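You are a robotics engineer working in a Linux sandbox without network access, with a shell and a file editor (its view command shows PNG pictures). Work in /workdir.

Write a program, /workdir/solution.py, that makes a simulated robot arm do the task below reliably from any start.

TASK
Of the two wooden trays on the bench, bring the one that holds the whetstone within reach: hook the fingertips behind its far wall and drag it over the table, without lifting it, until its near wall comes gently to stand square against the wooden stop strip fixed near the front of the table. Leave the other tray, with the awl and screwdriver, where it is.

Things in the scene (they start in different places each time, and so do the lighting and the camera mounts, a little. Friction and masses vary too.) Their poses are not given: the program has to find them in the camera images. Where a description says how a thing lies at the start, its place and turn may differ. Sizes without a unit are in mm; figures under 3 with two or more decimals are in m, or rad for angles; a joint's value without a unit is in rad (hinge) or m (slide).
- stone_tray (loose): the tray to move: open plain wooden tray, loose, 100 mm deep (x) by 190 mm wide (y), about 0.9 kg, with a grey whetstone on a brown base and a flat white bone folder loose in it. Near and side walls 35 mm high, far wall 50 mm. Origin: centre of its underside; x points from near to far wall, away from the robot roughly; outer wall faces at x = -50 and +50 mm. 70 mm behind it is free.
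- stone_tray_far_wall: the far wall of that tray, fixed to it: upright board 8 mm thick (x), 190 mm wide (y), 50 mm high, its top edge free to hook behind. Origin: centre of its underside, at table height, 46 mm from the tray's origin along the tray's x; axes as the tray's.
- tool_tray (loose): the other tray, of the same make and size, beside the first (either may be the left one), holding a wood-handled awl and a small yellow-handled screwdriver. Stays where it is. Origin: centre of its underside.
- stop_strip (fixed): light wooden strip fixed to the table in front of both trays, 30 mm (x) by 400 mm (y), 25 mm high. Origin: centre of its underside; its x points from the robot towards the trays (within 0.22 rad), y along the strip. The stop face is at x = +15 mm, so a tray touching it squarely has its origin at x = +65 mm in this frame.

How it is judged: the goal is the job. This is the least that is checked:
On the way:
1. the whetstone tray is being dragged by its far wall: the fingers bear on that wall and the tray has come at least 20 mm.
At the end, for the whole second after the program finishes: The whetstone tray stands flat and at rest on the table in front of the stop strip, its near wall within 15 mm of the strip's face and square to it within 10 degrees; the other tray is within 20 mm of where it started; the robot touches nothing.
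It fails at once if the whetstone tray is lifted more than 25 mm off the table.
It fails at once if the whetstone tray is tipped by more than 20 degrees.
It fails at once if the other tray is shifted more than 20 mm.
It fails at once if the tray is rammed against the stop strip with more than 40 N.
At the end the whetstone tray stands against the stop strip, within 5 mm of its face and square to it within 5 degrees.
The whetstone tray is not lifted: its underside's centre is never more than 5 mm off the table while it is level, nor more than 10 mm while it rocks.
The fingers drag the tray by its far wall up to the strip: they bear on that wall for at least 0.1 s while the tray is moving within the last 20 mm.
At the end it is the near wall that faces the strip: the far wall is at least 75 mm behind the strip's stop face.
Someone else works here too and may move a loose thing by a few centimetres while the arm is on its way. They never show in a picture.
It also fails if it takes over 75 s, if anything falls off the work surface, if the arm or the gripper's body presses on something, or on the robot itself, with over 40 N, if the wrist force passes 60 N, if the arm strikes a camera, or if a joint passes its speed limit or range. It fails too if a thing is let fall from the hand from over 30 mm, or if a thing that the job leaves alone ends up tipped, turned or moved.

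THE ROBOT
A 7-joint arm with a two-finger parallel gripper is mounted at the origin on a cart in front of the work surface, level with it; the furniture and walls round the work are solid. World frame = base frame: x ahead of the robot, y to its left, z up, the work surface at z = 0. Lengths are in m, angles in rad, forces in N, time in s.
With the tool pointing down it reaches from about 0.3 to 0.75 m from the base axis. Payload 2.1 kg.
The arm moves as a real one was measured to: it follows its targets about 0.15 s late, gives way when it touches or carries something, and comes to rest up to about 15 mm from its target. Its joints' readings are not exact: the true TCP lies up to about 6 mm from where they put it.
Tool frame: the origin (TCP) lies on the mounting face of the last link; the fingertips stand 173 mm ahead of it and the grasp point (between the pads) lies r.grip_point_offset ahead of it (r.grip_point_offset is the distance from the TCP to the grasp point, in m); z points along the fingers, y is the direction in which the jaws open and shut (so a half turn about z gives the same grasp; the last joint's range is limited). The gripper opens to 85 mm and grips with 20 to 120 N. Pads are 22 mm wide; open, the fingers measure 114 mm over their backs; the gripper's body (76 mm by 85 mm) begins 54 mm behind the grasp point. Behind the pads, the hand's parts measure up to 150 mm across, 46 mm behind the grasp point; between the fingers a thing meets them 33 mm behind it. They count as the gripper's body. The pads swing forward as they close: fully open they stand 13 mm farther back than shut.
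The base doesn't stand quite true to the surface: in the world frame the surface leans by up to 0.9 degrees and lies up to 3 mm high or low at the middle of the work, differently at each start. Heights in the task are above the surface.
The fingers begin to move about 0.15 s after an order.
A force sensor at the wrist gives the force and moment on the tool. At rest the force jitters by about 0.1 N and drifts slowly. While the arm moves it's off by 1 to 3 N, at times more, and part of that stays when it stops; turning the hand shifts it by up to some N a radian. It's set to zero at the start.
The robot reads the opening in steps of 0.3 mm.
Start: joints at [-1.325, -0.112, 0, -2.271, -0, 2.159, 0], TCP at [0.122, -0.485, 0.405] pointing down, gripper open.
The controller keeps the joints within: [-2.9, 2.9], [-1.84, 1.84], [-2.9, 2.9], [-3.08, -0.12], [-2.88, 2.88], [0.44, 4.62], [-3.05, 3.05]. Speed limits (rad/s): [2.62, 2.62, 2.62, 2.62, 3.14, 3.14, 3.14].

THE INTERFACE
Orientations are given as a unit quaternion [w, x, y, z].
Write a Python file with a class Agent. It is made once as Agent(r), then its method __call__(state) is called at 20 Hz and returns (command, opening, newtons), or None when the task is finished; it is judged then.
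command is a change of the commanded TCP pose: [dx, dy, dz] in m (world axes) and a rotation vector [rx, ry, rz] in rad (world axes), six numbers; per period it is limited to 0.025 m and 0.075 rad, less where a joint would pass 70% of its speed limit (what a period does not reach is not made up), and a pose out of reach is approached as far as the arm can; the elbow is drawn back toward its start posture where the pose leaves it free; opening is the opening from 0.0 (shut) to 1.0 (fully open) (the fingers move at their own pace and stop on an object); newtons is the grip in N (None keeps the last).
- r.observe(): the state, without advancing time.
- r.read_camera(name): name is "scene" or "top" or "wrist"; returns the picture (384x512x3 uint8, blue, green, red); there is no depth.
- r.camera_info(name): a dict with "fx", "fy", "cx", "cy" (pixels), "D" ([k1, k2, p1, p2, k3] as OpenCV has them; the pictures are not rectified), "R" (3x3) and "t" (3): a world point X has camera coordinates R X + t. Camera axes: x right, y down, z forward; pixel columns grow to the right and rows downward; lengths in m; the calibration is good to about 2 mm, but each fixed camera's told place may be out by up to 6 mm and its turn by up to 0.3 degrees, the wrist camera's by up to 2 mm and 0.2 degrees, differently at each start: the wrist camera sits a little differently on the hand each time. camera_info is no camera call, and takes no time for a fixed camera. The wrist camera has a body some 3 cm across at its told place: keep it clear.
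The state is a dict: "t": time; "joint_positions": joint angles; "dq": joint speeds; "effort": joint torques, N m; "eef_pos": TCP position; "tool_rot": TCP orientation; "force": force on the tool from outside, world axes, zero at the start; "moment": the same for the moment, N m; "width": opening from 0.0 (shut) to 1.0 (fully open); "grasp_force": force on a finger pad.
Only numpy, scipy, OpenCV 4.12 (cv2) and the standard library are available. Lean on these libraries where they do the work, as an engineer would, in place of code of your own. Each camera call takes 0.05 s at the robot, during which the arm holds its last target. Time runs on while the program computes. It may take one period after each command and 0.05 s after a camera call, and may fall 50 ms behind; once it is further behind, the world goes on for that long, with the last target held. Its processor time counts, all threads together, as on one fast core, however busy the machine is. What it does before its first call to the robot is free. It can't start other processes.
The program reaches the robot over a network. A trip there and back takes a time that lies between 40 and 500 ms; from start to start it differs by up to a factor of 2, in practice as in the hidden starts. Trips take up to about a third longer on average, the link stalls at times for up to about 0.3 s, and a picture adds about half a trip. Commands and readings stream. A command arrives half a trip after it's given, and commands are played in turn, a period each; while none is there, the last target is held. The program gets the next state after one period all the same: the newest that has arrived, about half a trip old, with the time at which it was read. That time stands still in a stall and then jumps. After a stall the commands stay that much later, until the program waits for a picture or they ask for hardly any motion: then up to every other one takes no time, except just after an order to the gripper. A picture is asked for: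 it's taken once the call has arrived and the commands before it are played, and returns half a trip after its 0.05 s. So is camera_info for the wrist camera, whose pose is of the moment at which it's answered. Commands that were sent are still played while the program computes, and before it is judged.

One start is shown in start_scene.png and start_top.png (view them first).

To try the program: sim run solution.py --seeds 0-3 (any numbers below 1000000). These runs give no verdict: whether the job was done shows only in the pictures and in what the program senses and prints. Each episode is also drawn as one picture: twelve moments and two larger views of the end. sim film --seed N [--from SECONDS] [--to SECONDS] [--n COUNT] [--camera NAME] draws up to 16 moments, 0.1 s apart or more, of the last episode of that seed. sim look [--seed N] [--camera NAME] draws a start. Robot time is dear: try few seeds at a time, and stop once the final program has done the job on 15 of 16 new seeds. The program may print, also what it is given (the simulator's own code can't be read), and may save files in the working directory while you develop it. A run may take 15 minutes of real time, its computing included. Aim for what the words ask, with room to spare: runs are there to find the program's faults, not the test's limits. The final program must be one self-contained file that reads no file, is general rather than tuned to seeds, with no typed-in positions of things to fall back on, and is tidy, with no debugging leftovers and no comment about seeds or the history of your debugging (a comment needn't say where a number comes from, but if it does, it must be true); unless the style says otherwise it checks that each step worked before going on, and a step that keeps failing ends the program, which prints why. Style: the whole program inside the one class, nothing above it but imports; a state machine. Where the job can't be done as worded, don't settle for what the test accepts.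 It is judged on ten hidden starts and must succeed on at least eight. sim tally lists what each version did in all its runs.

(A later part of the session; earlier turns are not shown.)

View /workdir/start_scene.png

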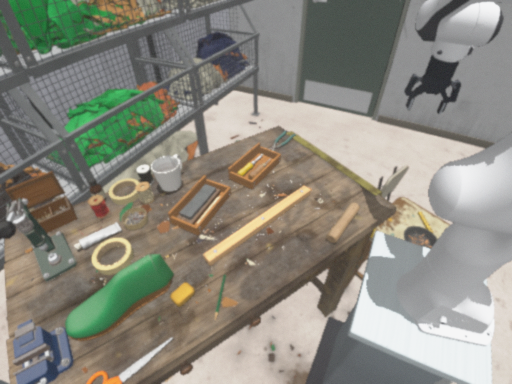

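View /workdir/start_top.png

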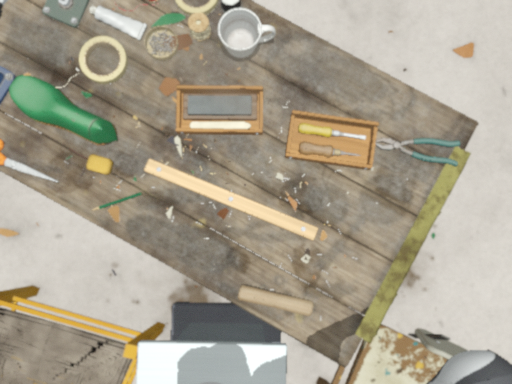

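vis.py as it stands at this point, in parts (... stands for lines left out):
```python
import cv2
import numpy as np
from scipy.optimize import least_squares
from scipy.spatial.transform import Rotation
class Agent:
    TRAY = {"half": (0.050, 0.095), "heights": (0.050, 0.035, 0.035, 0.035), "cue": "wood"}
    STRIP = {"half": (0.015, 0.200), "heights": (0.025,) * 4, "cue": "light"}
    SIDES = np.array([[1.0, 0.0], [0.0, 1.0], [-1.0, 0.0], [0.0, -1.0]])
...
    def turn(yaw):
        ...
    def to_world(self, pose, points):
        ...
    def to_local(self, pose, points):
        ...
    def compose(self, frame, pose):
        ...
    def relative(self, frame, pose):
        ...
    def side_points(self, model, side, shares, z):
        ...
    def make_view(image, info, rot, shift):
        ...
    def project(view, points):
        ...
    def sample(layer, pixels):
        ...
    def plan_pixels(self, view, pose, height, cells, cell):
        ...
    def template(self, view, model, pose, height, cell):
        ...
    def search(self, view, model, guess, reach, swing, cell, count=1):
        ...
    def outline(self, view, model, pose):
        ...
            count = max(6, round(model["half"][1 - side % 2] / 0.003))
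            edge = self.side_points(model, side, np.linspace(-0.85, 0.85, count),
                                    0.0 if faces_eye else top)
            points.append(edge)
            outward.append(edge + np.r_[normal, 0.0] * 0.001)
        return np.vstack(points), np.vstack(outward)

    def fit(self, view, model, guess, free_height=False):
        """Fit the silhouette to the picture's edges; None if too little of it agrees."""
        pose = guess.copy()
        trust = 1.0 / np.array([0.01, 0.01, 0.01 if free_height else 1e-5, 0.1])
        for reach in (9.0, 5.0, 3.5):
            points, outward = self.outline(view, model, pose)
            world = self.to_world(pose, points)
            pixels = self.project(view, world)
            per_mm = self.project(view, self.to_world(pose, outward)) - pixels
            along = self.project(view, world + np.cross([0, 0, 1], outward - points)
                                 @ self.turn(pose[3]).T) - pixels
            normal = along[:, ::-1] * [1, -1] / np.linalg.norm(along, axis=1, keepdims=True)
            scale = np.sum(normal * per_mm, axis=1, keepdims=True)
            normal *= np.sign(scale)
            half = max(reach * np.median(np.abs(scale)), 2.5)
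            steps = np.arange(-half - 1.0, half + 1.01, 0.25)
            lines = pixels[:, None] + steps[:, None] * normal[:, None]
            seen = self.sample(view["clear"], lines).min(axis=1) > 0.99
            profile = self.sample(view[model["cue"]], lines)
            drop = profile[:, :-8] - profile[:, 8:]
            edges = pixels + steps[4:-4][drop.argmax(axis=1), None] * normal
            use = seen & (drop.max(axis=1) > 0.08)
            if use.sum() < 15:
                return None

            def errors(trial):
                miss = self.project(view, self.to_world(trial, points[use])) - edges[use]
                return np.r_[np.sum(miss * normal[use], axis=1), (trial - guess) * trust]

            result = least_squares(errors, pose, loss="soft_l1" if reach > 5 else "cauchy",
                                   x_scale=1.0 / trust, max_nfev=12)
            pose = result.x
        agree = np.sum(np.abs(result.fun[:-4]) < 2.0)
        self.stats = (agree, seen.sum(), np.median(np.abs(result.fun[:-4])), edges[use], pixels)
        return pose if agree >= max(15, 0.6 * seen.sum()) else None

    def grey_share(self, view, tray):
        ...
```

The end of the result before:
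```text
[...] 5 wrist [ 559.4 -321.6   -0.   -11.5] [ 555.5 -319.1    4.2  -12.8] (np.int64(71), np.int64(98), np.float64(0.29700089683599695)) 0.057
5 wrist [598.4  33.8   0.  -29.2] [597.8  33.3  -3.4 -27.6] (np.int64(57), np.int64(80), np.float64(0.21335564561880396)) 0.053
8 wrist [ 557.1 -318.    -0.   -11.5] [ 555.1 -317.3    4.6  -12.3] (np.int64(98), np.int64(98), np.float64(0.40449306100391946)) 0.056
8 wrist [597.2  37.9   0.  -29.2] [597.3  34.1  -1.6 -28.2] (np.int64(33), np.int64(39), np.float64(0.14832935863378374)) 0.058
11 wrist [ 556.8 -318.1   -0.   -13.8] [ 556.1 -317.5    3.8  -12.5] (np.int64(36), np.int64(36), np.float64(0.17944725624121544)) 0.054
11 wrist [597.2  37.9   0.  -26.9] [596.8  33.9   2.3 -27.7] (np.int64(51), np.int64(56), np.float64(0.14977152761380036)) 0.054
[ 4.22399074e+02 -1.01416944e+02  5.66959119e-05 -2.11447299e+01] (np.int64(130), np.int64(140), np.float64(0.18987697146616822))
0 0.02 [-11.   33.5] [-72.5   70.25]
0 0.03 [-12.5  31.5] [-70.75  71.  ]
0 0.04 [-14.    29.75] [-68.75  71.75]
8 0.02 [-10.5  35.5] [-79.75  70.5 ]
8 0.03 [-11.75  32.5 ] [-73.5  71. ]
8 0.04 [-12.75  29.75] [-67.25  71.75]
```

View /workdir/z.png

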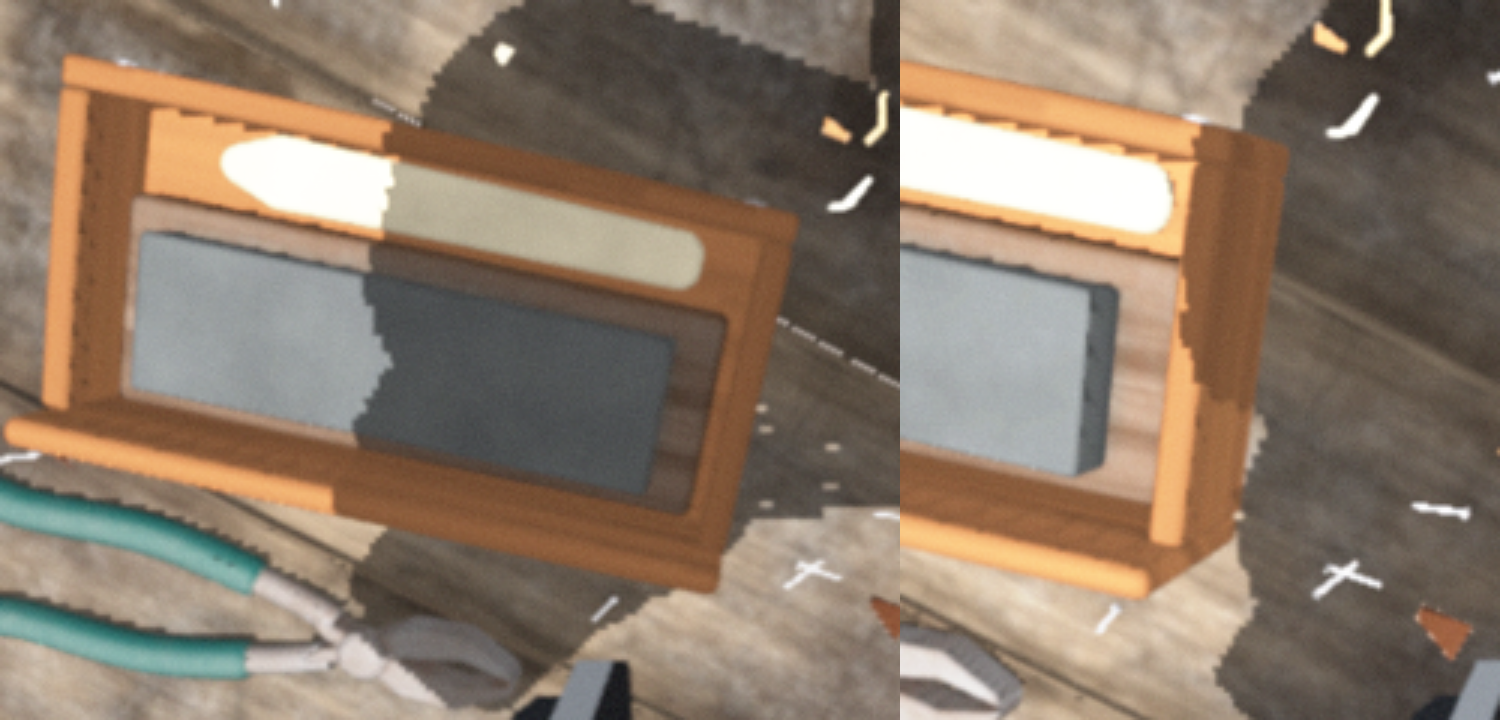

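```bash
cd /workdir; cat > head.txt <<'E'
import cv2
import numpy as np
from scipy.optimize import least_squares
from scipy.spatial.transform import Rotation


class Agent:
    """Hooks the open fingers behind the whetstone tray's far wall and drags it to the stop strip.

    A state machine: each state is a generator that yields one command per period and returns
    the next state. A tray that stands so far beyond the strip's end that no drag can steer it
    in front of the strip is first slid sideways over the table, held by the top of its far wall.
    """

    # Things: half sizes in x and y, heights of the sides, and the picture cue that shows them.
    SIDES = np.array([[1.0, 0.0], [0.0, 1.0], [-1.0, 0.0], [0.0, -1.0]])
    TRAY = {"half": (0.050, 0.095), "heights": (0.050, 0.035, 0.035, 0.035), "cue": "wood"}
    STRIP = {"half": (0.015, 0.200), "heights": (0.025, 0.025, 0.025, 0.025), "cue": "light"}
    WOOD_LEVEL = 0.52       # log(red / blue) between the bench's and the trays'
    SEATED_X = 0.065        # x, in the strip's frame, of a tray that touches it

    # The hand. Its pose is that of the point midway between the fully open fingertips.
    PERIOD = 0.05
    TIP_OPEN, TIP_SHUT = 0.160, 0.173
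    DOWN = np.diag([1.0, -1.0, -1.0])
    BEARING_X = 0.061       # x, in the tray's frame, of the hand when the pads touch the far wall
    HOOK_GAP = 0.014        # room between pads and wall on the way down and up
    HOOK_Z, LOW_Z, VIEW_Z, HIGH_Z = 0.020, 0.065, 0.125, 0.200

    # The drag.
    MAX_SLANT = 0.48        # largest angle between the drag and the tray's own x
    STAGE = 0.055           # longest drag between two pictures
    SEAT_GAP = 0.012        # gap to the strip at which the drag slows to a creep
    FULLY_IN_FRONT = 0.095  # y, in the strip's frame, up to which the whole near wall meets it
    WELL_IN_FRONT = 0.140
    CLEARANCE = 0.015       # kept from the other tray

    # The sideways slide.
    WALL_X = 0.046
    CLASP_Z = 0.040         # height of the shut fingertips: above the whetstone, below the wall's top
    CLASP_OPENING = 0.35

    ATTEMPTS = {"survey": 3, "view_strip": 3, "view_tray": 6, "clasp": 3, "hook": 4, "drag": 14}
    TIME_LIMIT = 72.0

    def __init__(self, r):
        cv2.setNumThreads(1)
        self.r = r
        self.now = None
        self.opening = 1.0
        self.visits = {}
        self.mount = self.wrist_info = self.scene_info = None
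        self.strip = self.tray = self.other = None
        self.slide_goal = None
        self.machine = self.run()

    def __call__(self, state):
        self.now = state
        if state["t"] > self.TIME_LIMIT:
            print("Stopped: out of time.")
            return None
        command = next(self.machine, None)
        return None if command is None else (command, self.opening, 60.0)

    def run(self):
        state = self.survey
        while state is not None:
            name = state.__name__
            self.visits[name] = self.visits.get(name, 0) + 1
            if self.visits[name] > self.ATTEMPTS.get(name, np.inf):
                print(f"Stopped: step '{name}' keeps failing.")
                yield from self.withdraw()
                return
            state = yield from state()

    # ------------------------------------------------------------------ states

    def survey(self):
        """Find the strip and both trays from above, and the wrist camera's place on the hand."""
        self.wrist_info = self.r.camera_info("wrist")
        self.now = self.r.observe()
        tool = self.tool_rotation()
        rot, shift = np.asarray(self.wrist_info["R"]), np.asarray(self.wrist_info["t"])
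        self.mount = (rot @ tool, shift + rot @ self.now["eef_pos"])
        view = self.fixed_view("top")
        yield np.zeros(6)
        workspace = np.array([0.5, 0.0, 0.0, 0.0])
        self.strip = self.locate(view, self.STRIP, workspace, 0.45, 0.9, cell=0.004)
        trays = [self.fit(view, self.TRAY, guess, min_points=70)
                 for guess in self.search(view, self.TRAY, workspace, 0.45, 0.9, 0.004, count=5)]
        trays = [(self.grey_share(view, tray), tray) for tray in trays if tray is not None][:2]
        trays.sort(key=lambda entry: entry[0])
        if self.strip is None or len(trays) < 2 or trays[1][0] < trays[0][0] + 0.15:
            print("The strip and the two trays could not be told apart from above.")
            return self.survey
        self.other, self.tray = trays[0][1], trays[1][1]
        return self.view_strip

    def view_strip(self):
        """Measure the strip with the wrist camera, and correct the trays by the same shift."""
        y = np.clip(self.relative(self.strip, self.tray)[1], -0.12, 0.12)
        height = self.HIGH_Z + 0.03 * self.visits["view_strip"]
        yield from self.move(self.compose(self.strip, [0.07, y, height, 0.0]), 0.25)
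        view = yield from self.wrist_view()
        strip = self.locate(view, self.STRIP, self.strip, 0.021, 0.04)
        if strip is None:
            print("The wrist camera did not find the strip.")
            return self.view_strip
        self.tray, self.other = (self.compose(strip, self.relative(self.strip, tray))
                                 for tray in (self.tray, self.other))
        self.strip = strip
        return self.view_tray

    def view_tray(self):
        """Measure both trays afresh, as they may have been moved, and choose the next step."""
        yield from self.move(self.compose(self.tray, [0.05, 0.0, self.VIEW_Z, 0.0]), 0.15)
        view = yield from self.wrist_view()
        tray = self.locate(view, self.TRAY, self.tray, 0.07, 0.4, free_height=True)
        scene = self.fixed_view("scene")
        if tray is None or self.grey_share(view, tray) < 0.25:
            print("The wrist camera did not find the whetstone tray.")
            self.tray = self.follow(scene, self.tray)
            return self.view_tray
        self.tray = tray
        self.strip[2] = self.other[2] = tray[2]
        self.other = self.follow(scene, self.other)
        goal = self.plan_drag()
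        if goal is None or abs(goal[1]) > self.WELL_IN_FRONT:
            self.slide_goal = self.plan_slide(np.inf if goal is None else abs(goal[1]) - 0.015)
            if self.slide_goal is not None and self.visits.get("slide", 0) < 2:
                return self.clasp
        if goal is None:
            print("Stopped: the other tray blocks every way to the strip.")
            return None
        return self.hook

    def clasp(self):
        """Close the fingertips on the top of the far wall."""
        height = self.CLASP_Z + self.TIP_SHUT - self.TIP_OPEN
        yaw = np.copysign(np.pi / 2, self.relative(self.strip, self.tray)[1])
        self.opening = self.CLASP_OPENING
        above = np.array([self.WALL_X, 0.0, height + 0.03, yaw])
        if not (yield from self.hover(above, 0.004)):
            yield from self.withdraw()
            return self.view_tray
        target = self.compose(self.tray, [self.WALL_X, 0.0, height, yaw])
        free = yield from self.move(target + [0, 0, 0.004, 0], 0.025, limit=8.0)
        yield from self.settle()
        if free:
            yield from self.move(target, 0.02, limit=8.0)
            self.opening = 0.0
            yield from self.pause(0.6)
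            yield from self.settle()
            if 0.04 < self.now["width"] < 0.16:
                return self.slide
        print("The fingers did not close on the far wall.")
        yield from self.let_go()
        return self.view_tray

    def slide(self):
        """Slide the clasped tray over the table to a place from which it can be dragged home."""
        start = self.relative(self.strip, self.tray)
        grip = self.relative(self.tray, self.hand())
        stages = int(np.ceil(np.linalg.norm((self.slide_goal - start)[:2]) / 0.06)) or 1
        for pose in np.linspace(start, self.slide_goal, stages + 1)[1:]:
            target = self.compose(self.compose(self.strip, pose), grip)
            free = yield from self.move(target - [0, 0, 0.001, 0], 0.04, spin=0.25, limit=20.0)
            yield from self.settle()
            if not free:
                print("The slide met resistance.")
                break
        self.tray = self.compose(self.hand(), self.relative(grip, np.zeros(4)))
        self.tray[2] = self.strip[2]
        yield from self.let_go()
        return self.view_tray

    def hook(self):
        """Lower the open fingers behind the far wall."""
        above = np.array([self.BEARING_X + self.HOOK_GAP, self.hook_offset(), self.LOW_Z, 0.0])
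        if not (yield from self.hover(above, 0.006)):
            yield from self.withdraw()
            return self.view_tray
        target = self.compose(self.tray, [above[0], above[1], self.HOOK_Z, 0.0])
        free = yield from self.move(target, 0.03, limit=8.0)
        if free and (yield from self.track()) and self.hooked():
            return self.drag
        print("The fingers did not get behind the far wall.")
        yield from self.withdraw()
        return self.view_tray

    def drag(self):
        """Drag the tray one stage towards the strip, steering it square, and look at it again."""
        start, goal = self.relative(self.strip, self.tray), self.plan_drag()
        if goal is None:
            print("The drag has come too near the other tray.")
            yield from self.unhook()
            return self.view_tray
        stages = max(1, int(np.ceil(np.linalg.norm((goal - start)[:2]) / self.STAGE)))
        held = self.relative(self.tray, self.hand())
        bearing = np.array([self.BEARING_X, held[1], self.HOOK_Z, 0.0])
        contact = self.hand()
        if held[0] > self.BEARING_X + 0.006:
            contact = self.compose(self.tray, bearing)
            yield from self.move(contact, 0.025)
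        target = self.compose(self.compose(self.strip, start + (goal - start) / stages), bearing)
        free = yield from self.move(target, 0.04 if stages > 1 else 0.025, spin=0.2, limit=18.0,
                                    start=contact if held[0] > self.BEARING_X + 0.006 else None)
        self.tray = self.compose(self.strip, start + (goal - start) / stages)
        if not ((yield from self.track()) and self.hooked() and free):
            print("The tray did not follow the fingers.")
            yield from self.unhook()
            return self.verify
        near = self.relative(self.strip, self.tray)[0] < self.SEATED_X + self.SEAT_GAP + 0.012
        return self.seat if near else self.drag

    def seat(self):
        """Creep on until the strip is felt."""
        held = self.relative(self.strip, self.hand())
        beyond = np.array([self.SEATED_X + self.BEARING_X - 0.015, held[1], self.HOOK_Z, 0.0])
        yield from self.move(self.compose(self.strip, beyond), 0.008, limit=7.0)
        yield from self.unhook()
        return self.verify

    def verify(self):
        """With the hand clear, check that the tray stands square against the strip."""
        yield from self.move(self.compose(self.tray, [0.03, 0.0, self.VIEW_Z + 0.03, 0.0]), 0.12)
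        view = yield from self.wrist_view()
        tray = self.locate(view, self.TRAY, self.tray, 0.05, 0.3, free_height=True)
        if tray is None:
            return self.view_tray
        self.tray = tray
        self.strip[2] = tray[2]
        strip = self.fit(view, self.STRIP, self.strip)
        self.strip = self.strip if strip is None else strip
        x, y, _, yaw = self.relative(self.strip, tray)
        gap = x - self.SEATED_X
        print(f"Gap {gap * 1000:.1f} mm, {np.degrees(yaw):.1f} degrees off square, "
              f"{y * 1000:.0f} mm from the strip's middle.")
        if abs(gap) < 0.003 and abs(yaw) < 0.035 and abs(y) < self.STRIP["half"][1]:
            print("Done: the whetstone tray stands against the strip.")
            return None
        return self.view_tray

    # ----------------------------------------------------------- parts of states

    def hover(self, place, tolerance):
        """Bring the hand over a place in the tray's frame, following the tray if it has moved."""
        for _ in range(4):
            target = self.compose(self.tray, place)
            yield from self.move(target, 0.1)
            before = self.tray
            if not (yield from self.track(0.06, 0.35)):
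                return False
            if np.linalg.norm((self.tray - before)[:2]) > 0.015:
                return False
            miss = self.hand() - self.compose(self.tray, place)
            if np.linalg.norm(miss[:2]) < tolerance and abs(miss[3]) < 0.05:
                return True
        return False

    def track(self, reach=0.03, swing=0.3):
        """Update the tray's pose from a wrist picture; whether it was found."""
        view = yield from self.wrist_view()
        tray = self.locate(view, self.TRAY, self.tray, reach, swing)
        if tray is not None:
            self.tray = tray
        return tray is not None

    def follow(self, scene, tray):
        """A tray's new pose if the coarse scene camera shows that it has been moved."""
        seen = self.locate(scene, self.TRAY, tray, 0.06, 0.35)
        if seen is None:
            return tray
        moved = np.linalg.norm((seen - tray)[:2]) > 0.015 or abs(seen[3] - tray[3]) > 0.08
        return seen if moved else tray

    def hooked(self):
        """Whether both fingers are low behind the far wall."""
        x, y, z, _ = self.relative(self.tray, self.hand())
        return -0.008 < x - self.BEARING_X < 0.03 and abs(y) < 0.042 and z < 0.036

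    def unhook(self):
        """Back away from the far wall before rising, so that the pads can't lift it."""
        yield from self.shift(self.turn(self.hand()[3]) @ [0.022, 0.0, 0.0], 0.05)
        yield from self.settle()
        yield from self.withdraw()

    def let_go(self):
        self.opening = self.CLASP_OPENING
        yield from self.pause(0.6)
        yield from self.withdraw()

    def withdraw(self):
        """Rise straight up until the fingers are clear of the trays, and open them."""
        rise = self.LOW_Z + 0.025 - self.hand()[2]
        if rise > 0:
            yield from self.shift([0.0, 0.0, rise], 0.08)
        self.opening = 1.0
        yield from self.settle()

    # ---------------------------------------------------------------- planning
    # Planned poses are in the strip's frame.

    def footprint(self, model, pose, fingers=False):
        corners = [self.side_points(model, side, [-1, 1], 0.0) for side in (0, 2)]
        if fingers:
            corners.append([[0.085, -0.07, 0.0], [0.085, 0.07, 0.0]])
        return cv2.convexHull(np.float32(self.to_world(pose, np.vstack(corners))[:, :2] * 1000))

    @staticmethod
    def distance(first, second):
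        """The least distance between the corners of either footprint and the other one."""
        return min(-cv2.pointPolygonTest(shape, corner.tolist(), True)
                   for shape, corners in ((first, second), (second, first))
                   for corner in corners[:, 0]) / 1000

    def is_clear(self, start, goal, model, obstacle, margin):
        """Whether a straight move keeps a margin from an obstacle, or at least what it had."""
        shape = self.footprint(model, self.relative(self.strip, obstacle))
        gaps = [self.distance(self.footprint(self.TRAY, pose, fingers=True), shape)
                for pose in np.linspace(start, goal, 9)]
        return min(gaps) >= min(margin, gaps[0] - 0.001)

    def plan_drag(self):
        """Where the drag should end: in front of the strip, on a slant the pads can hold."""
        start = self.relative(self.strip, self.tray)
        run = max(start[0] - self.SEATED_X - self.SEAT_GAP, 0.0)
        natural = start[3] / 2
        spread = max(self.MAX_SLANT - abs(natural), 0.0)
        slants = natural + np.linspace(-spread, spread, 21)
        ys = start[1] - run * np.tan(slants)
        costs = np.maximum(np.abs(ys) - self.FULLY_IN_FRONT, 0.0) + 0.001 * np.abs(slants - natural)
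        for y in ys[np.argsort(costs)]:
            goal = np.array([start[0] - run, y, 0.0, 0.0])
            if self.is_clear(start, goal, self.TRAY, self.other, self.CLEARANCE):
                return goal
        return None

    def hook_offset(self):
        """Where along the far wall to hook, so that the drag's force passes between the fingers."""
        start, goal = self.relative(self.strip, self.tray), self.plan_drag()
        run = start - goal
        slant = np.arctan2(run[1], run[0]) - start[3] / 2
        curvature = start[3] / max(np.linalg.norm(run[:2]), 0.01)
        friction_radius = 0.08
        offset = self.TRAY["half"][0] * np.tan(slant) - friction_radius ** 2 * curvature
        return np.clip(offset, -0.022, 0.022)

    def plan_slide(self, widest):
        """The free place most nearly in front of the strip, with |y| below widest, or None."""
        start = self.relative(self.strip, self.tray)
        nearest = self.SEATED_X + 0.035
        xs = np.linspace(max(start[0] - 0.02, nearest), nearest, 4)
        for y in np.arange(self.FULLY_IN_FRONT, min(widest, self.STRIP["half"][1]), 0.008):
            for x in np.unique(xs):
                goal = np.array([x, np.copysign(y, start[1]), 0.0, 0.0])
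                home = np.r_[self.SEATED_X, goal[1:]]
                if (self.is_clear(start, goal, self.TRAY, self.other, self.CLEARANCE + 0.005)
                        and self.is_clear(goal, home, self.TRAY, self.other, self.CLEARANCE + 0.005)
                        and self.is_clear(start, goal, self.STRIP, self.strip, 0.01)):
                    return goal
        return None

    # ------------------------------------------------------------------ motion

    def tool_rotation(self):
        return Rotation.from_quat(np.roll(self.now["tool_rot"], -1)).as_matrix()

    def hand(self):
        tool = self.tool_rotation()
        tip = self.now["eef_pos"] + tool[:, 2] * self.TIP_OPEN
        return np.r_[tip, np.arctan2(tool[1, 0], tool[0, 0])]

    def move(self, target, speed, spin=0.7, limit=None, start=None):
        """Move the hand, upright, to a pose from where it was last measured, or from start."""
        if start is None:
            tcp, tool = self.now["eef_pos"], self.tool_rotation()
        else:
            tcp, tool = start[:3] + [0, 0, self.TIP_OPEN], self.turn(start[3]) @ self.DOWN
        step = target[:3] + [0, 0, self.TIP_OPEN] - tcp
        twist = Rotation.from_matrix(self.turn(target[3]) @ self.DOWN @ tool.T).as_rotvec()
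        return (yield from self.shift(step, speed, twist, spin, limit))

    def shift(self, step, speed, twist=(0.0, 0.0, 0.0), spin=0.7, limit=None):
        """Play a smooth straight move; False if the force changed by more than limit on the way."""
        duration = max(np.linalg.norm(step) / speed, np.linalg.norm(twist) / spin, 0.15)
        ramp = np.hanning(int(np.clip(speed * 50, 3, 14)) + 2)[1:-1]
        shares = np.convolve(np.ones(round(duration / self.PERIOD)), ramp)
        rest = np.array(self.now["force"])
        for share in shares / shares.sum():
            if limit is not None and np.linalg.norm(self.now["force"] - rest) > limit:
                return False
            yield np.r_[step, twist] * share
        return True

    def pause(self, seconds):
        for _ in range(round(seconds / self.PERIOD)):
            yield np.zeros(6)

    def settle(self):
        """Wait until the arm has played every command and come to rest."""
        yield from self.pause(0.35)
        self.r.camera_info("wrist")  # answered only after the commands before it
        self.now = self.r.observe()

    # ----------------------------------------------------------------- cameras

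    def fixed_view(self, name):
        info = self.r.camera_info(name)
        image = self.r.read_camera(name)
        return self.make_view(image, info, np.asarray(info["R"]), np.asarray(info["t"]))

    def wrist_view(self):
        """A wrist picture taken at rest, with the black hand in it masked out."""
        yield from self.pause(0.5)
        image = self.r.read_camera("wrist")
        self.now = self.r.observe()
        rot = self.mount[0] @ self.tool_rotation().T
        view = self.make_view(image, self.wrist_info, rot, self.mount[1] - rot @ self.now["eef_pos"])
        black = np.uint8((view["wood"] < 0.05) & (view["light"] < np.log(55.0)))
        labels = cv2.connectedComponents(cv2.morphologyEx(black, cv2.MORPH_OPEN, np.ones((5, 5))))[1]
        hand = np.isin(labels, labels[-1][labels[-1] > 0])
        view["clear"] = 1.0 - cv2.dilate(np.float32(hand), np.ones((7, 7)))
        return view

    def locate(self, view, model, guess, reach, swing, cell=0.003, free_height=False):
        match = self.search(view, model, guess, reach, swing, cell)[0]
        return self.fit(view, model, match, free_height)

E
python3 - <<'E'
v=open('vis.py').read().split('#BEGIN\n')[1].split('#END')[0]
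v=v.replace("free_height=False):","free_height=False, min_points=15):").replace("max(15, 0.6","max(min_points, 0.6")
v='\n'.join(l for l in v.split('\n') if 'self.stats' not in l)
open('solution.py','w').write(open('head.txt').read()+v)
E
cat > devtail.txt <<'E'


import pickle, time
Base = Agent
class Agent(Base):
    def __init__(s, r):
        s.log=[]; s.views=[]; s.cur=''; s.cmd=None
        Base.__init__(s, r)
    def f(s,p): return None if p is None else (np.asarray(p)*[1e3,1e3,1e3,57.3]).round(1).tolist()
    def __call__(s, st):
        out = Base.__call__(s, st)
        name = s.machine.gi_frame.f_locals.get('name') if s.machine.gi_frame else 'end'
        if name != s.cur or s.visits.get(name) != getattr(s,'v',0):
            s.cur=name; s.v=s.visits.get(name)
            if s.strip is not None and s.tray is not None:
                print('%.1f'%s.now['t'], name, 'tray', s.f(s.relative(s.strip,s.tray)), 'hand', s.f(s.relative(s.tray,s.hand())), 'oth', s.f(s.relative(s.strip,s.other)), 'z %.1f'%(s.tray[2]*1e3), 'F', s.now['force'].round(1))
        s.log.append((name, st, out, None if s.strip is None else s.strip.copy()))
        if out is None:
            fn='/workdir/d/run_%d.pkl'%int(time.time()*10); print(fn)
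            pickle.dump((s.log,s.views),open(fn,'wb'))
        return out
    def make_view(s,image,info,rot,shift):
        v=Base.make_view(image,info,rot,shift); s.views.append(dict(image=image,info=info,R=rot,t=shift,time=s.now['t'],fits=[],st=s.now)); v['rec']=s.views[-1]; return v
    def fit(s,view,model,guess,*a,**k):
        p=Base.fit(s,view,model,guess,*a,**k); view['rec']['fits'].append((model['cue'],guess.copy(),None if p is None else p.copy())); view['rec']['clear']=view['clear']>0.5; return p
E
cat > mk.sh <<'E'
cat solution.py devtail.txt > dev.py
E
cat > show.py <<'E'
import sys,pickle,glob,cv2,numpy as np
from solution import Agent
fn=sys.argv[1] if len(sys.argv)>1 else sorted(glob.glob('d/run_*'))[-1]
log,views=pickle.load(open(fn,'rb')); a=Agent(None); ims=[]
for w in views:
    v=a.make_view(w['image'],w['info'],w['R'],w['t']); im=w['image'].copy()
    if 'clear' in w: im[~w['clear'],0]=120
    for cue,g,p in w['fits']:
        m=a.TRAY if cue=='wood' else a.STRIP; q=g if p is None else p
        for u in a.project(v,a.to_world(q,a.outline(v,m,q)[0])):
            if abs(u).max()<2000: cv2.circle(im,(int(round(u[0])),int(round(u[1]))),1,(0,0,255) if p is None else (0,255,0),-1)
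    cv2.putText(im,'%.1f'%w['time'],(5,20),0,.7,(255,255,0),2); ims.append(im)
while len(ims)%4: ims.append(ims[0]*0)
cv2.imwrite('m.png',np.vstack([np.hstack(ims[i:i+4]) for i in range(0,len(ims),4)]))
E
cat > tr.py <<'E'
import sys,pickle,glob,numpy as np
from solution import Agent
fn=sys.argv[1] if sys.argv[1]!='-' else sorted(glob.glob('d/run_*'))[-1]
log,views=pickle.load(open(fn,'rb')); a=Agent(None); cmd=np.array(log[0][1]['eef_pos'])
for i,(n,st,out,strip) in enumerate(log):
    if out is not None: cmd=cmd+out[0][:3]
    if n in sys.argv[3:] and i%int(sys.argv[2])==0:
        a.now=st; R=a.turn(strip[3])
        print(n,'%.2f'%st['t'],'cmd',(a.to_local(strip,cmd-[0,0,.16])*1e3).round(1),'tip',(a.relative(strip,a.hand())*[1e3,1e3,1e3,57.3]).round(1),'tilt',(a.tool_rotation()[:2,2]@R[:2,:2]*57.3).round(1),'F',(st['force']@R).round(1),'w %.2f'%st['width'])
E
sh mk.sh; sim run dev.py --seeds 0; python3 show.py
```

View /workdir/m.png

```text
seed 0: ran (33.89 s, 0.26 s of it while the program computed)
  peaks (forces smoothed over 0.04 s; joint_speed as a share of its limit): {'wrist_N': 10.23, 'joint_speed': 0.21}
  printed:
    1.2 view_strip tray [203.0, -155.6, -0.0, 8.8] hand [-385.4, -263.5, 244.3, -63.3] oth [113.9, 184.9, 0.0, -6.5] z -0.0 F [ 0.   0.1 -0.1]
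    4.9 view_tray tray [203.0, -155.6, -0.0, 8.8] hand [-132.1, 67.1, 230.7, -10.3] oth [113.9, 184.9, 0.0, -6.5] z -0.0 F [-2.7 -0.6 -0.2]
    8.0 hook tray [200.8, -154.7, 0.0, 8.7] hand [56.8, -2.5, 122.4, 0.4] oth [113.9, 184.9, 0.0, -6.5] z 1.4 F [-2.8 -0.8 -0.2]
    14.0 drag tray [200.4, -151.8, 0.0, 9.1] hand [68.9, -21.1, 22.1, -0.1] oth [113.9, 184.9, 0.0, -6.5] z 1.4 F [-3.4 -1.   0.3]
    17.1 drag tray [173.0, -146.8, 0.0, 7.7] hand [59.5, -15.5, 13.5, 0.2] oth [113.9, 184.9, 0.0, -6.5] z 1.4 F [-0.9 -2.  -0.6]
    19.7 drag tray [126.5, -133.2, 0.0, 4.1] hand [58.9, -11.8, 18.8, -0.2] oth [113.9, 184.9, 0.0, -6.5] z 1.4 F [-1.3 -1.5 -1.5]
    23.2 seat tray [78.9, -113.2, 0.0, 0.3] hand [58.9, -11.4, 19.7, -0.3] oth [113.9, 184.9, 0.0, -6.5] z 1.4 F [-1.  -1.8 -1.9]
    30.1 verify tray [78.9, -113.2, 0.0, 0.3] hand [56.2, -11.9, 85.7, -0.4] oth [113.9, 184.9, 0.0, -6.5] z 1.4 F [-2.4 -0.9  0.3]
    Gap 0.4 mm, -0.0 degrees off square, -117 mm from the strip's middle.
    Done: the whetstone tray stands against the strip.
    32.3 end tray [65.4, -116.7, 0.0, -0.0] hand [41.8, -0.6, 155.0, 0.3] oth [113.4, 183.0, 0.3, -6.4] z 1.1 F [-2.6 -0.7  0.1]
    /workdir/d/run_17992203432.pkl
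seed 0 drawn, picture: /workdir/pics/film_2_0.png
1 run
```

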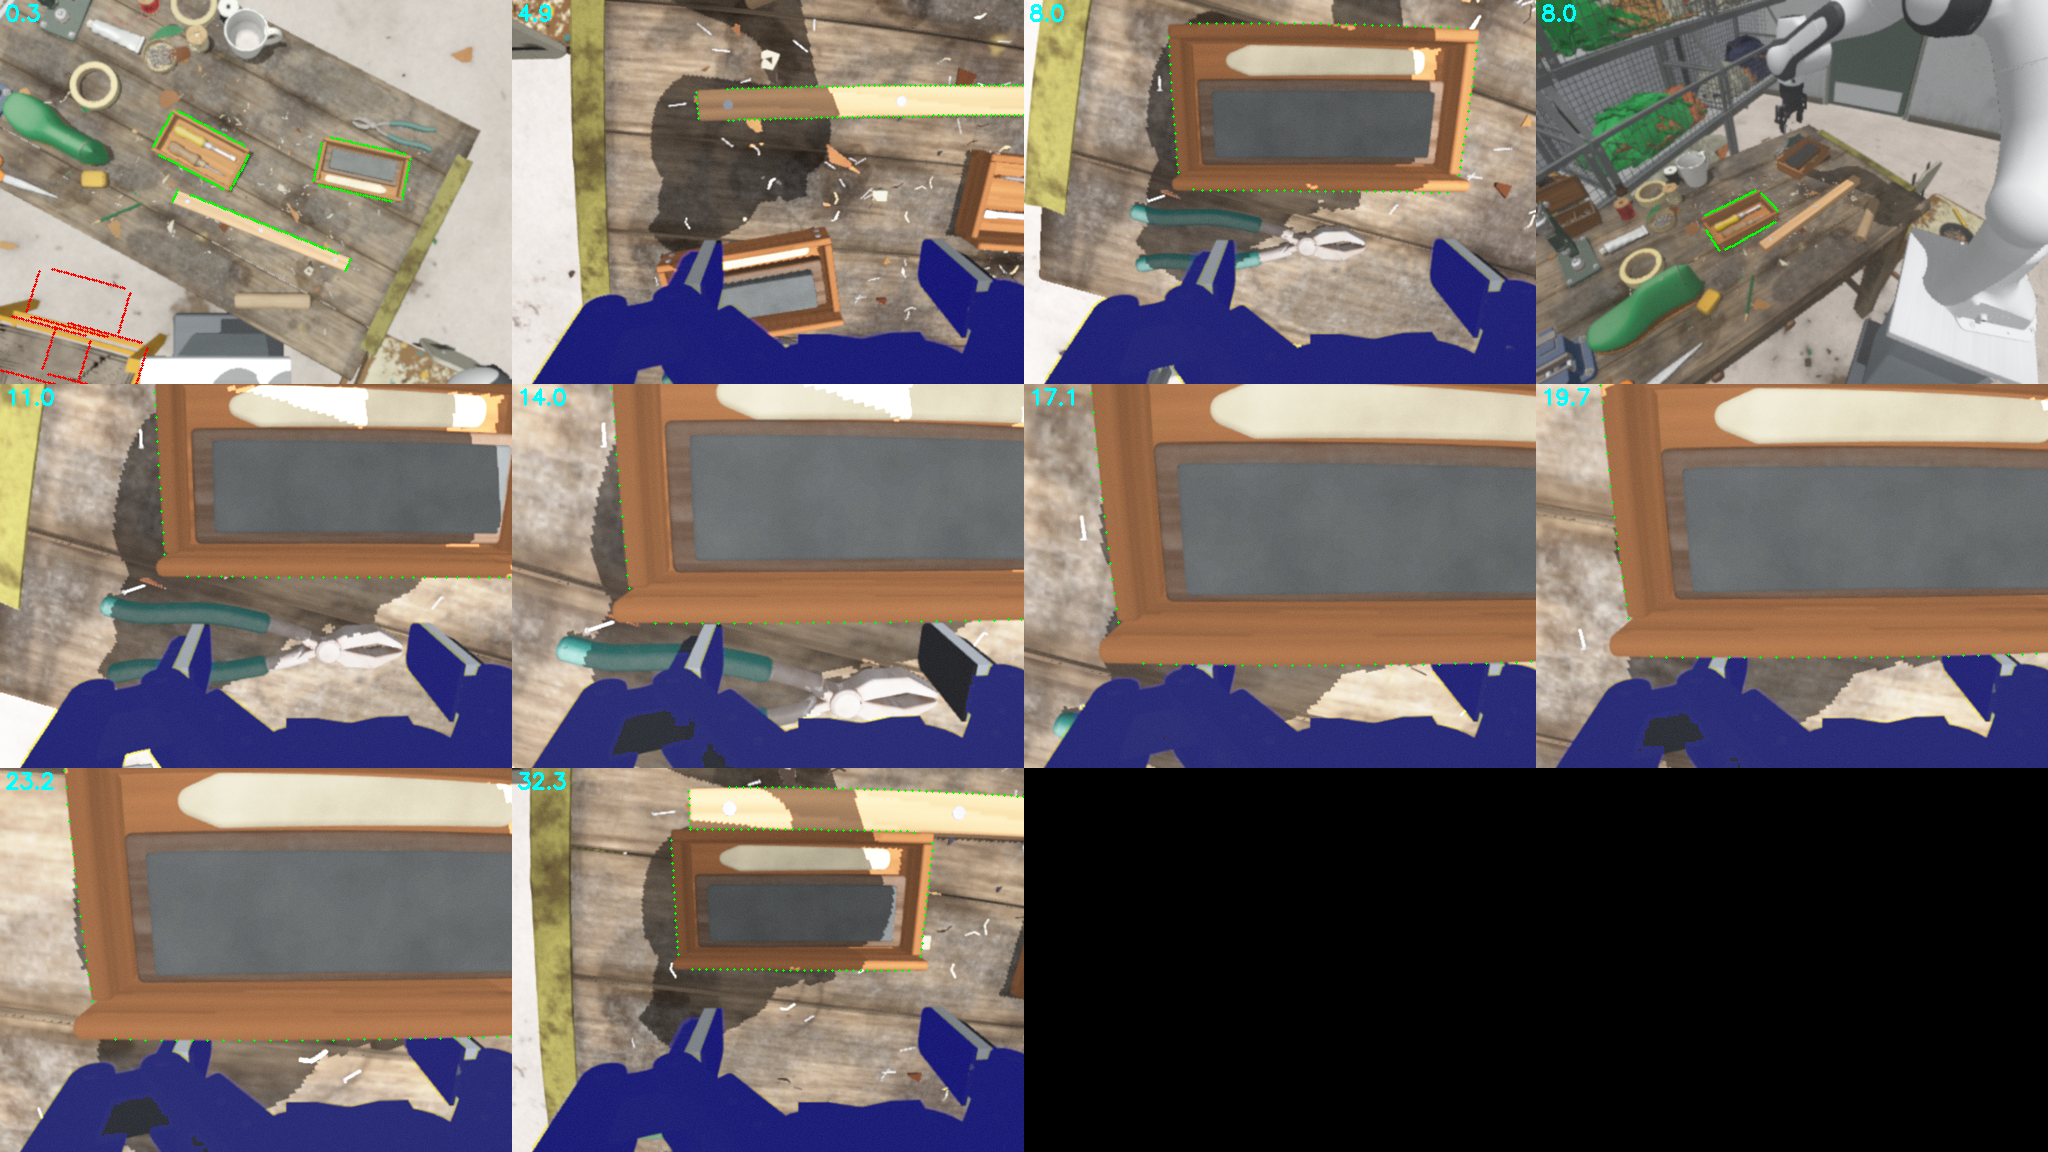

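```bash
cd /workdir; python3 tr.py - 4 hook drag seat
```

View /workdir/pics/film_2_0.png

```text
hook 7.15 cmd [ 256.6 -148.6  122.6] tip [ 242.9 -144.8  128.6    8.1] tilt [1.4 0.6] F [-1.8 -1.7  0.5] w 1.00
hook 9.00 cmd [ 262.1 -152.4  109.7] tip [ 257.3 -148.8  122.4    9.1] tilt [ 1.3 -0.2] F [-2.3 -1.8 -0.1] w 1.00
hook 9.20 cmd [ 269.7 -157.6   92.1] tip [ 257.3 -148.8  122.4    9.1] tilt [ 1.3 -0.2] F [-2.3 -1.8 -0.1] w 1.00
hook 9.40 cmd [ 277.3 -162.9   74.4] tip [ 257.3 -148.8  122.4    9.1] tilt [ 1.3 -0.2] F [-2.1 -1.8 -0.1] w 1.00
hook 9.59 cmd [ 281.1 -165.5   65.6] tip [ 256.8 -150.1  121.     9.1] tilt [ 1.2 -0.3] F [-2.2 -1.7  0.9] w 1.00
hook 9.78 cmd [ 281.1 -165.5   65.6] tip [ 257.2 -154.4  108.     9. ] tilt [ 0.5 -0.4] F [-2.6 -2.   0.2] w 1.00
hook 10.00 cmd [ 281.1 -165.5   65.6] tip [ 262.9 -160.5   86.9    8.9] tilt [-0.3 -0.4] F [-2.7 -1.6 -0.5] w 1.00
hook 11.02 cmd [ 281.1 -165.4   64.1] tip [ 276.8 -167.5   66.2    8.9] tilt [-0.3 -0.8] F [-2.4 -1.9 -0. ] w 1.00
hook 11.22 cmd [ 281.2 -165.1   58.1] tip [ 276.8 -167.5   66.2    8.9] tilt [-0.3 -0.8] F [-2.5 -1.9  0. ] w 1.00
hook 11.43 cmd [ 281.2 -164.8   52.2] tip [ 276.8 -167.5   66.2    8.9] tilt [-0.3 -0.8] F [-2.7 -1.8 -0. ] w 1.00
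hook 11.63 cmd [ 281.3 -164.4   46.2] tip [ 276.8 -167.5   66.2    8.9] tilt [-0.3 -0.8] F [-2.7 -2.   0.2] w 1.00
hook 11.82 cmd [ 281.3 -164.1   40.2] tip [ 276.1 -167.1   64.3    8.9] tilt [-0.5 -0.7] F [-2.4 -2.2  0.2] w 1.00
hook 12.03 cmd [ 281.4 -163.8   34.3] tip [ 273.5 -166.    57.2    8.9] tilt [-1.  -0.5] F [-2.3 -2.4 -0.4] w 1.00
hook 12.22 cmd [ 281.4 -163.5   28.3] tip [ 271.7 -165.1   51.9    8.9] tilt [-1.4 -0.3] F [-2.5 -1.9  0.3] w 1.00
hook 12.43 cmd [ 281.5 -163.1   22.4] tip [ 270.3 -164.2   46.3    9. ] tilt [-1.8 -0.2] F [-2.6 -1.9  0.2] w 1.00
hook 12.62 cmd [ 281.5 -163.    19.4] tip [ 270.  -163.6   41.     9. ] tilt [-1.9 -0. ] F [-2.5 -1.9  0.4] w 1.00
hook 12.83 cmd [ 281.5 -163.    19.4] tip [ 270.2 -162.9   34.5    9. ] tilt [-1.9  0.1] F [-2.4 -2.   0.4] w 1.00
hook 13.03 cmd [ 281.5 -163.    19.4] tip [ 270.3 -162.3   29.1    9. ] tilt [-1.9  0.2] F [-2.1 -2.4  0.2] w 1.00
drag 14.06 cmd [ 279.  -163.1   19. ] tip [ 271.9 -161.8   22.1    9. ] tilt [-1.7  0.3] F [-2.7 -2.   0.2] w 1.00
drag 14.27 cmd [ 274.  -163.2   18.2] tip [ 271.9 -161.8   22.1    9. ] tilt [-1.7  0.3] F [-2.8 -2.2  0.2] w 1.00
drag 14.46 cmd [ 269.3 -163.4   17.4] tip [ 271.9 -161.8   22.1    9. ] tilt [-1.7  0.3] F [-2.6 -2.1  0.2] w 1.00
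drag 14.68 cmd [ 265.2 -162.5   17.4] tip [ 271.9 -161.8   22.1    9. ] tilt [-1.7  0.3] F [-2.7 -2.   0.1] w 1.00
drag 14.87 cmd [ 257.6 -160.6   17.4] tip [ 272.8 -162.5   21.4    9. ] tilt [-1.3  0.2] F [-2.5 -2.2  0.1] w 1.00
drag 15.07 cmd [ 250.  -158.7   17.4] tip [ 272.3 -163.2   16.5    9.1] tilt [-0.7  0.1] F [-2.6 -2.1  0.4] w 1.00
drag 15.28 cmd [ 242.4 -156.8   17.4] tip [ 272.2 -163.5   14.7    9.2] tilt [-0.2  0.1] F [-2.2 -2.1  0.5] w 1.00
drag 15.46 cmd [ 234.8 -155.    17.4] tip [ 268.4 -162.5   12.8    9.1] tilt [-0.2  0.2] F [-2.3 -1.7  0.1] w 1.00
drag 15.67 cmd [ 227.6 -153.2   17.4] tip [ 262.2 -160.4   12.1    9. ] tilt [0.  0.2] F [ 0.6 -1.7 -1.1] w 1.00
drag 15.87 cmd [ 227.1 -153.1   17.4] tip [ 257.3 -158.8   13.2    8.9] tilt [0.4 0.2] F [ 0.2 -2.  -0.3] w 1.00
drag 16.07 cmd [ 227.1 -153.1   17.4] tip [ 249.5 -157.4   13.2    8.7] tilt [0.4 0.3] F [ 0.4 -2.4  0. ] w 1.00
drag 16.27 cmd [ 226.7 -152.9   17.5] tip [ 241.9 -155.4   13.4    8.3] tilt [0.3 0.3] F [ 0.4 -2.7 -0.2] w 1.00
drag 17.29 cmd [ 219.5 -150.8   18.5] tip [ 234.  -154.2   13.5    7.8] tilt [0.4 0.2] F [-0.1 -2.3 -0.7] w 1.00
drag 17.48 cmd [ 211.8 -148.4   19.6] tip [ 234.  -154.2   13.5    7.8] tilt [0.4 0.2] F [-0.2 -2.  -0.7] w 1.00
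drag 17.70 cmd [ 204.1 -146.1   20.6] tip [ 234.  -154.2   13.5    7.8] tilt [0.4 0.2] F [-0.1 -2.1 -0.7] w 1.00
drag 17.90 cmd [ 196.4 -143.8   21.7] tip [ 232.4 -153.9   13.5    7.6] tilt [0.4 0.2] F [ 0.5 -2.5 -0.8] w 1.00
drag 18.09 cmd [ 188.7 -141.5   22.8] tip [ 226.  -152.1   13.7    7.1] tilt [0.2 0.2] F [-0.2 -2.8 -0.5] w 1.00
drag 18.30 cmd [ 181.5 -139.3   23.8] tip [ 217.9 -149.5   14.5    6.5] tilt [0.1 0.1] F [ 0.4 -2.2 -1.6] w 1.00
drag 18.50 cmd [ 181.  -139.2   23.9] tip [ 209.4 -147.2   14.9    5.8] tilt [-0.   0.1] F [-0.5 -2.7 -1.8] w 1.00
drag 18.70 cmd [ 181.  -139.2   23.9] tip [ 201.5 -145.1   15.6    5.1] tilt [-0.1  0. ] F [-0.1 -2.5 -2.1] w 1.00
drag 18.89 cmd [ 180.7 -139.    23.9] tip [ 193.9 -142.9   16.8    4.5] tilt [-0.2 -0. ] F [ 0.2 -2.3 -1.8] w 1.00
drag 19.92 cmd [ 176.3 -137.5   24. ] tip [ 186.1 -140.8   18.8    3.8] tilt [-0.2 -0.1] F [-0.6 -1.7 -1.6] w 1.00
drag 20.12 cmd [ 171.5 -135.8   24.1] tip [ 186.1 -140.8   18.8    3.8] tilt [-0.2 -0.1] F [-0.7 -1.8 -1.6] w 1.00
drag 20.33 cmd [ 166.8 -134.2   24.2] tip [ 186.1 -140.8   18.8    3.8] tilt [-0.2 -0.1] F [-0.6 -1.7 -1.5] w 1.00
drag 20.54 cmd [ 162.1 -132.5   24.4] tip [ 185.6 -140.7   18.8    3.7] tilt [-0.1 -0.1] F [ 0.2 -2.3 -1. ] w 1.00
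drag 20.74 cmd [ 157.3 -130.8   24.5] tip [ 181.6 -139.7   18.8    3.4] tilt [-0.1 -0.1] F [-0.4 -2.7 -1.4] w 1.00
drag 20.93 cmd [ 152.6 -129.2   24.6] tip [ 177.1 -138.1   18.8    3.1] tilt [-0.2 -0.1] F [-0.6 -2.8 -1.8] w 1.00
drag 21.12 cmd [ 147.8 -127.5   24.7] tip [ 172.5 -136.5   18.8    2.7] tilt [-0.2 -0.1] F [-0.1 -2.3 -1.4] w 1.00
drag 21.32 cmd [ 143.1 -125.9   24.8] tip [ 167.5 -134.7   18.8    2.4] tilt [-0.2 -0.1] F [-0.3 -2.5 -1.4] w 1.00
drag 21.53 cmd [ 138.4 -124.2   24.9] tip [ 162.5 -133.    18.8    2. ] tilt [-0.2 -0.1] F [-0.7 -2.4 -1.5] w 1.00
drag 21.73 cmd [ 133.6 -122.5   25. ] tip [ 157.7 -131.4   18.8    1.6] tilt [-0.2 -0.1] F [-0.3 -2.2 -1.7] w 1.00
drag 21.93 cmd [ 132.4 -122.1   25.1] tip [ 152.9 -129.8   18.9    1.2] tilt [-0.2 -0.1] F [-0.2 -2.5 -1.1] w 1.00
drag 22.12 cmd [ 132.4 -122.1   25.1] tip [ 148.3 -128.2   18.9    0.8] tilt [-0.2 -0.1] F [-0.3 -2.6 -1.7] w 1.00
drag 22.32 cmd [ 132.4 -122.1   25.1] tip [ 143.5 -126.5   18.9    0.5] tilt [-0.2 -0.1] F [-0.2 -2.2 -1.8] w 1.00
seat 23.38 cmd [ 131.3 -122.1   25.1] tip [ 137.9 -124.3   19.7    0. ] tilt [-0.1 -0.1] F [-0.3 -1.9 -2. ] w 1.00
seat 23.57 cmd [ 129.7 -122.1   25.1] tip [ 137.9 -124.3   19.7    0. ] tilt [-0.1 -0.1] F [-0.3 -2.  -1.9] w 1.00
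seat 23.78 cmd [ 128.1 -122.2   25.1] tip [ 137.9 -124.3   19.7    0. ] tilt [-0.1 -0.1] F [-0.2 -2.  -1.8] w 1.00
seat 23.96 cmd [ 126.5 -122.2   25.1] tip [ 137.8 -124.3   19.7    0. ] tilt [-0.1 -0.1] F [ 0.1 -1.8 -1.9] w 1.00
seat 24.18 cmd [ 124.9 -122.2   25.1] tip [ 137.1 -124.2   19.7   -0. ] tilt [-0.  -0.1] F [ 0.1 -2.  -1.7] w 1.00
seat 24.39 cmd [ 123.3 -122.2   25.2] tip [ 1.353e+02 -1.240e+02  1.970e+01 -1.000e-01] tilt [-0.  -0.1] F [ 0.  -2.  -1.5] w 1.00
seat 24.57 cmd [ 121.7 -122.2   25.2] tip [ 1.339e+02 -1.238e+02  1.970e+01 -1.000e-01] tilt [-0.  -0.1] F [-0.  -1.6 -1.6] w 1.00
seat 24.78 cmd [ 120.1 -122.3   25.2] tip [ 1.323e+02 -1.236e+02  1.970e+01 -1.000e-01] tilt [-0.  -0.1] F [-0.6 -1.7 -1.6] w 1.00
seat 24.98 cmd [ 118.5 -122.3   25.2] tip [ 1.308e+02 -1.235e+02  1.970e+01 -1.000e-01] tilt [-0.  -0.1] F [-0.2 -1.8 -1.6] w 1.00
seat 25.16 cmd [ 116.9 -122.3   25.2] tip [ 1.294e+02 -1.234e+02  1.970e+01 -1.000e-01] tilt [-0.  -0.1] F [-0.  -1.8 -1.7] w 1.00
seat 25.38 cmd [ 115.3 -122.3   25.2] tip [ 1.277e+02 -1.233e+02  1.970e+01 -1.000e-01] tilt [-0.  -0.1] F [-0.1 -1.7 -1.7] w 1.00
seat 25.59 cmd [ 113.8 -122.3   25.3] tip [ 1.260e+02 -1.232e+02  1.970e+01 -1.000e-01] tilt [-0.  -0.1] F [ 0.2 -1.6 -1.5] w 1.00
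seat 25.79 cmd [ 112.2 -122.4   25.3] tip [ 1.244e+02 -1.231e+02  1.970e+01 -1.000e-01] tilt [-0.  -0.1] F [-0.1 -1.6 -1.5] w 1.00
seat 25.98 cmd [ 110.6 -122.4   25.3] tip [ 1.241e+02 -1.231e+02  1.970e+01 -1.000e-01] tilt [ 0.1 -0.2] F [ 1.1 -1.3 -1.6] w 1.00
seat 26.18 cmd [ 109.  -122.4   25.3] tip [ 1.241e+02 -1.231e+02  1.980e+01 -1.000e-01] tilt [ 0.3 -0.2] F [ 2.3 -1.3 -2.3] w 1.00
seat 26.39 cmd [ 107.4 -122.4   25.3] tip [ 1.241e+02 -1.231e+02  1.990e+01 -1.000e-01] tilt [ 0.5 -0.2] F [ 3.4 -1.2 -2.4] w 1.00
seat 26.59 cmd [ 105.8 -122.4   25.3] tip [ 1.240e+02 -1.231e+02  2.010e+01 -1.000e-01] tilt [ 0.7 -0.2] F [ 4.2 -0.9 -2.6] w 1.00
seat 26.78 cmd [ 107.8 -122.4   25.3] tip [ 1.24e+02 -1.23e+02  2.04e+01 -1.00e-01] tilt [ 0.9 -0.2] F [ 5.3 -0.4 -2.9] w 1.00
seat 26.92 cmd [ 117.6 -122.5   25.3] tip [ 1.239e+02 -1.230e+02  2.060e+01 -1.000e-01] tilt [ 1.  -0.3] F [ 5.8 -0.3 -3. ] w 1.00
seat 27.18 cmd [ 126.8 -122.5   25.3] tip [ 1.239e+02 -1.229e+02  2.110e+01 -1.000e-01] tilt [ 1.3 -0.3] F [ 7.   0.1 -2.9] w 1.00
seat 27.39 cmd [ 127.4 -122.5   25.3] tip [ 1.238e+02 -1.228e+02  2.160e+01 -1.000e-01] tilt [ 1.5 -0.3] F [ 7.6  0.2 -3.2] w 1.00
seat 27.59 cmd [ 127.4 -122.5   25.3] tip [ 1.238e+02 -1.228e+02  2.170e+01 -1.000e-01] tilt [ 1.5 -0.3] F [ 7.4  0.2 -2.9] w 1.00
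seat 28.34 cmd [ 127.4 -122.5   35.1] tip [ 1.297e+02 -1.235e+02  2.620e+01 -1.000e-01] tilt [ 1.8 -0.3] F [-2.4 -1.3 -0.1] w 1.00
seat 28.42 cmd [ 127.4 -122.5   50.7] tip [ 1.297e+02 -1.235e+02  2.620e+01 -1.000e-01] tilt [ 1.8 -0.3] F [-2.5 -1.4  0. ] w 1.00
seat 28.73 cmd [ 127.4 -122.5   66.3] tip [ 1.297e+02 -1.235e+02  2.620e+01 -1.000e-01] tilt [ 1.8 -0.3] F [-2.3 -1.5 -0.1] w 1.00
seat 28.94 cmd [ 127.4 -122.5   81.9] tip [ 1.297e+02 -1.235e+02  2.620e+01 -1.000e-01] tilt [ 1.8 -0.3] F [-2.1 -1.3 -0.1] w 1.00
seat 29.13 cmd [ 127.4 -122.5   87.8] tip [ 1.299e+02 -1.236e+02  2.630e+01 -1.000e-01] tilt [ 1.8 -0.3] F [-2.4 -1.4 -0.2] w 1.00
seat 29.34 cmd [ 127.4 -122.5   87.8] tip [ 1.342e+02 -1.242e+02  3.300e+01 -1.000e-01] tilt [ 1.9 -0.4] F [-2.3 -1.2 -0.2] w 1.00
```

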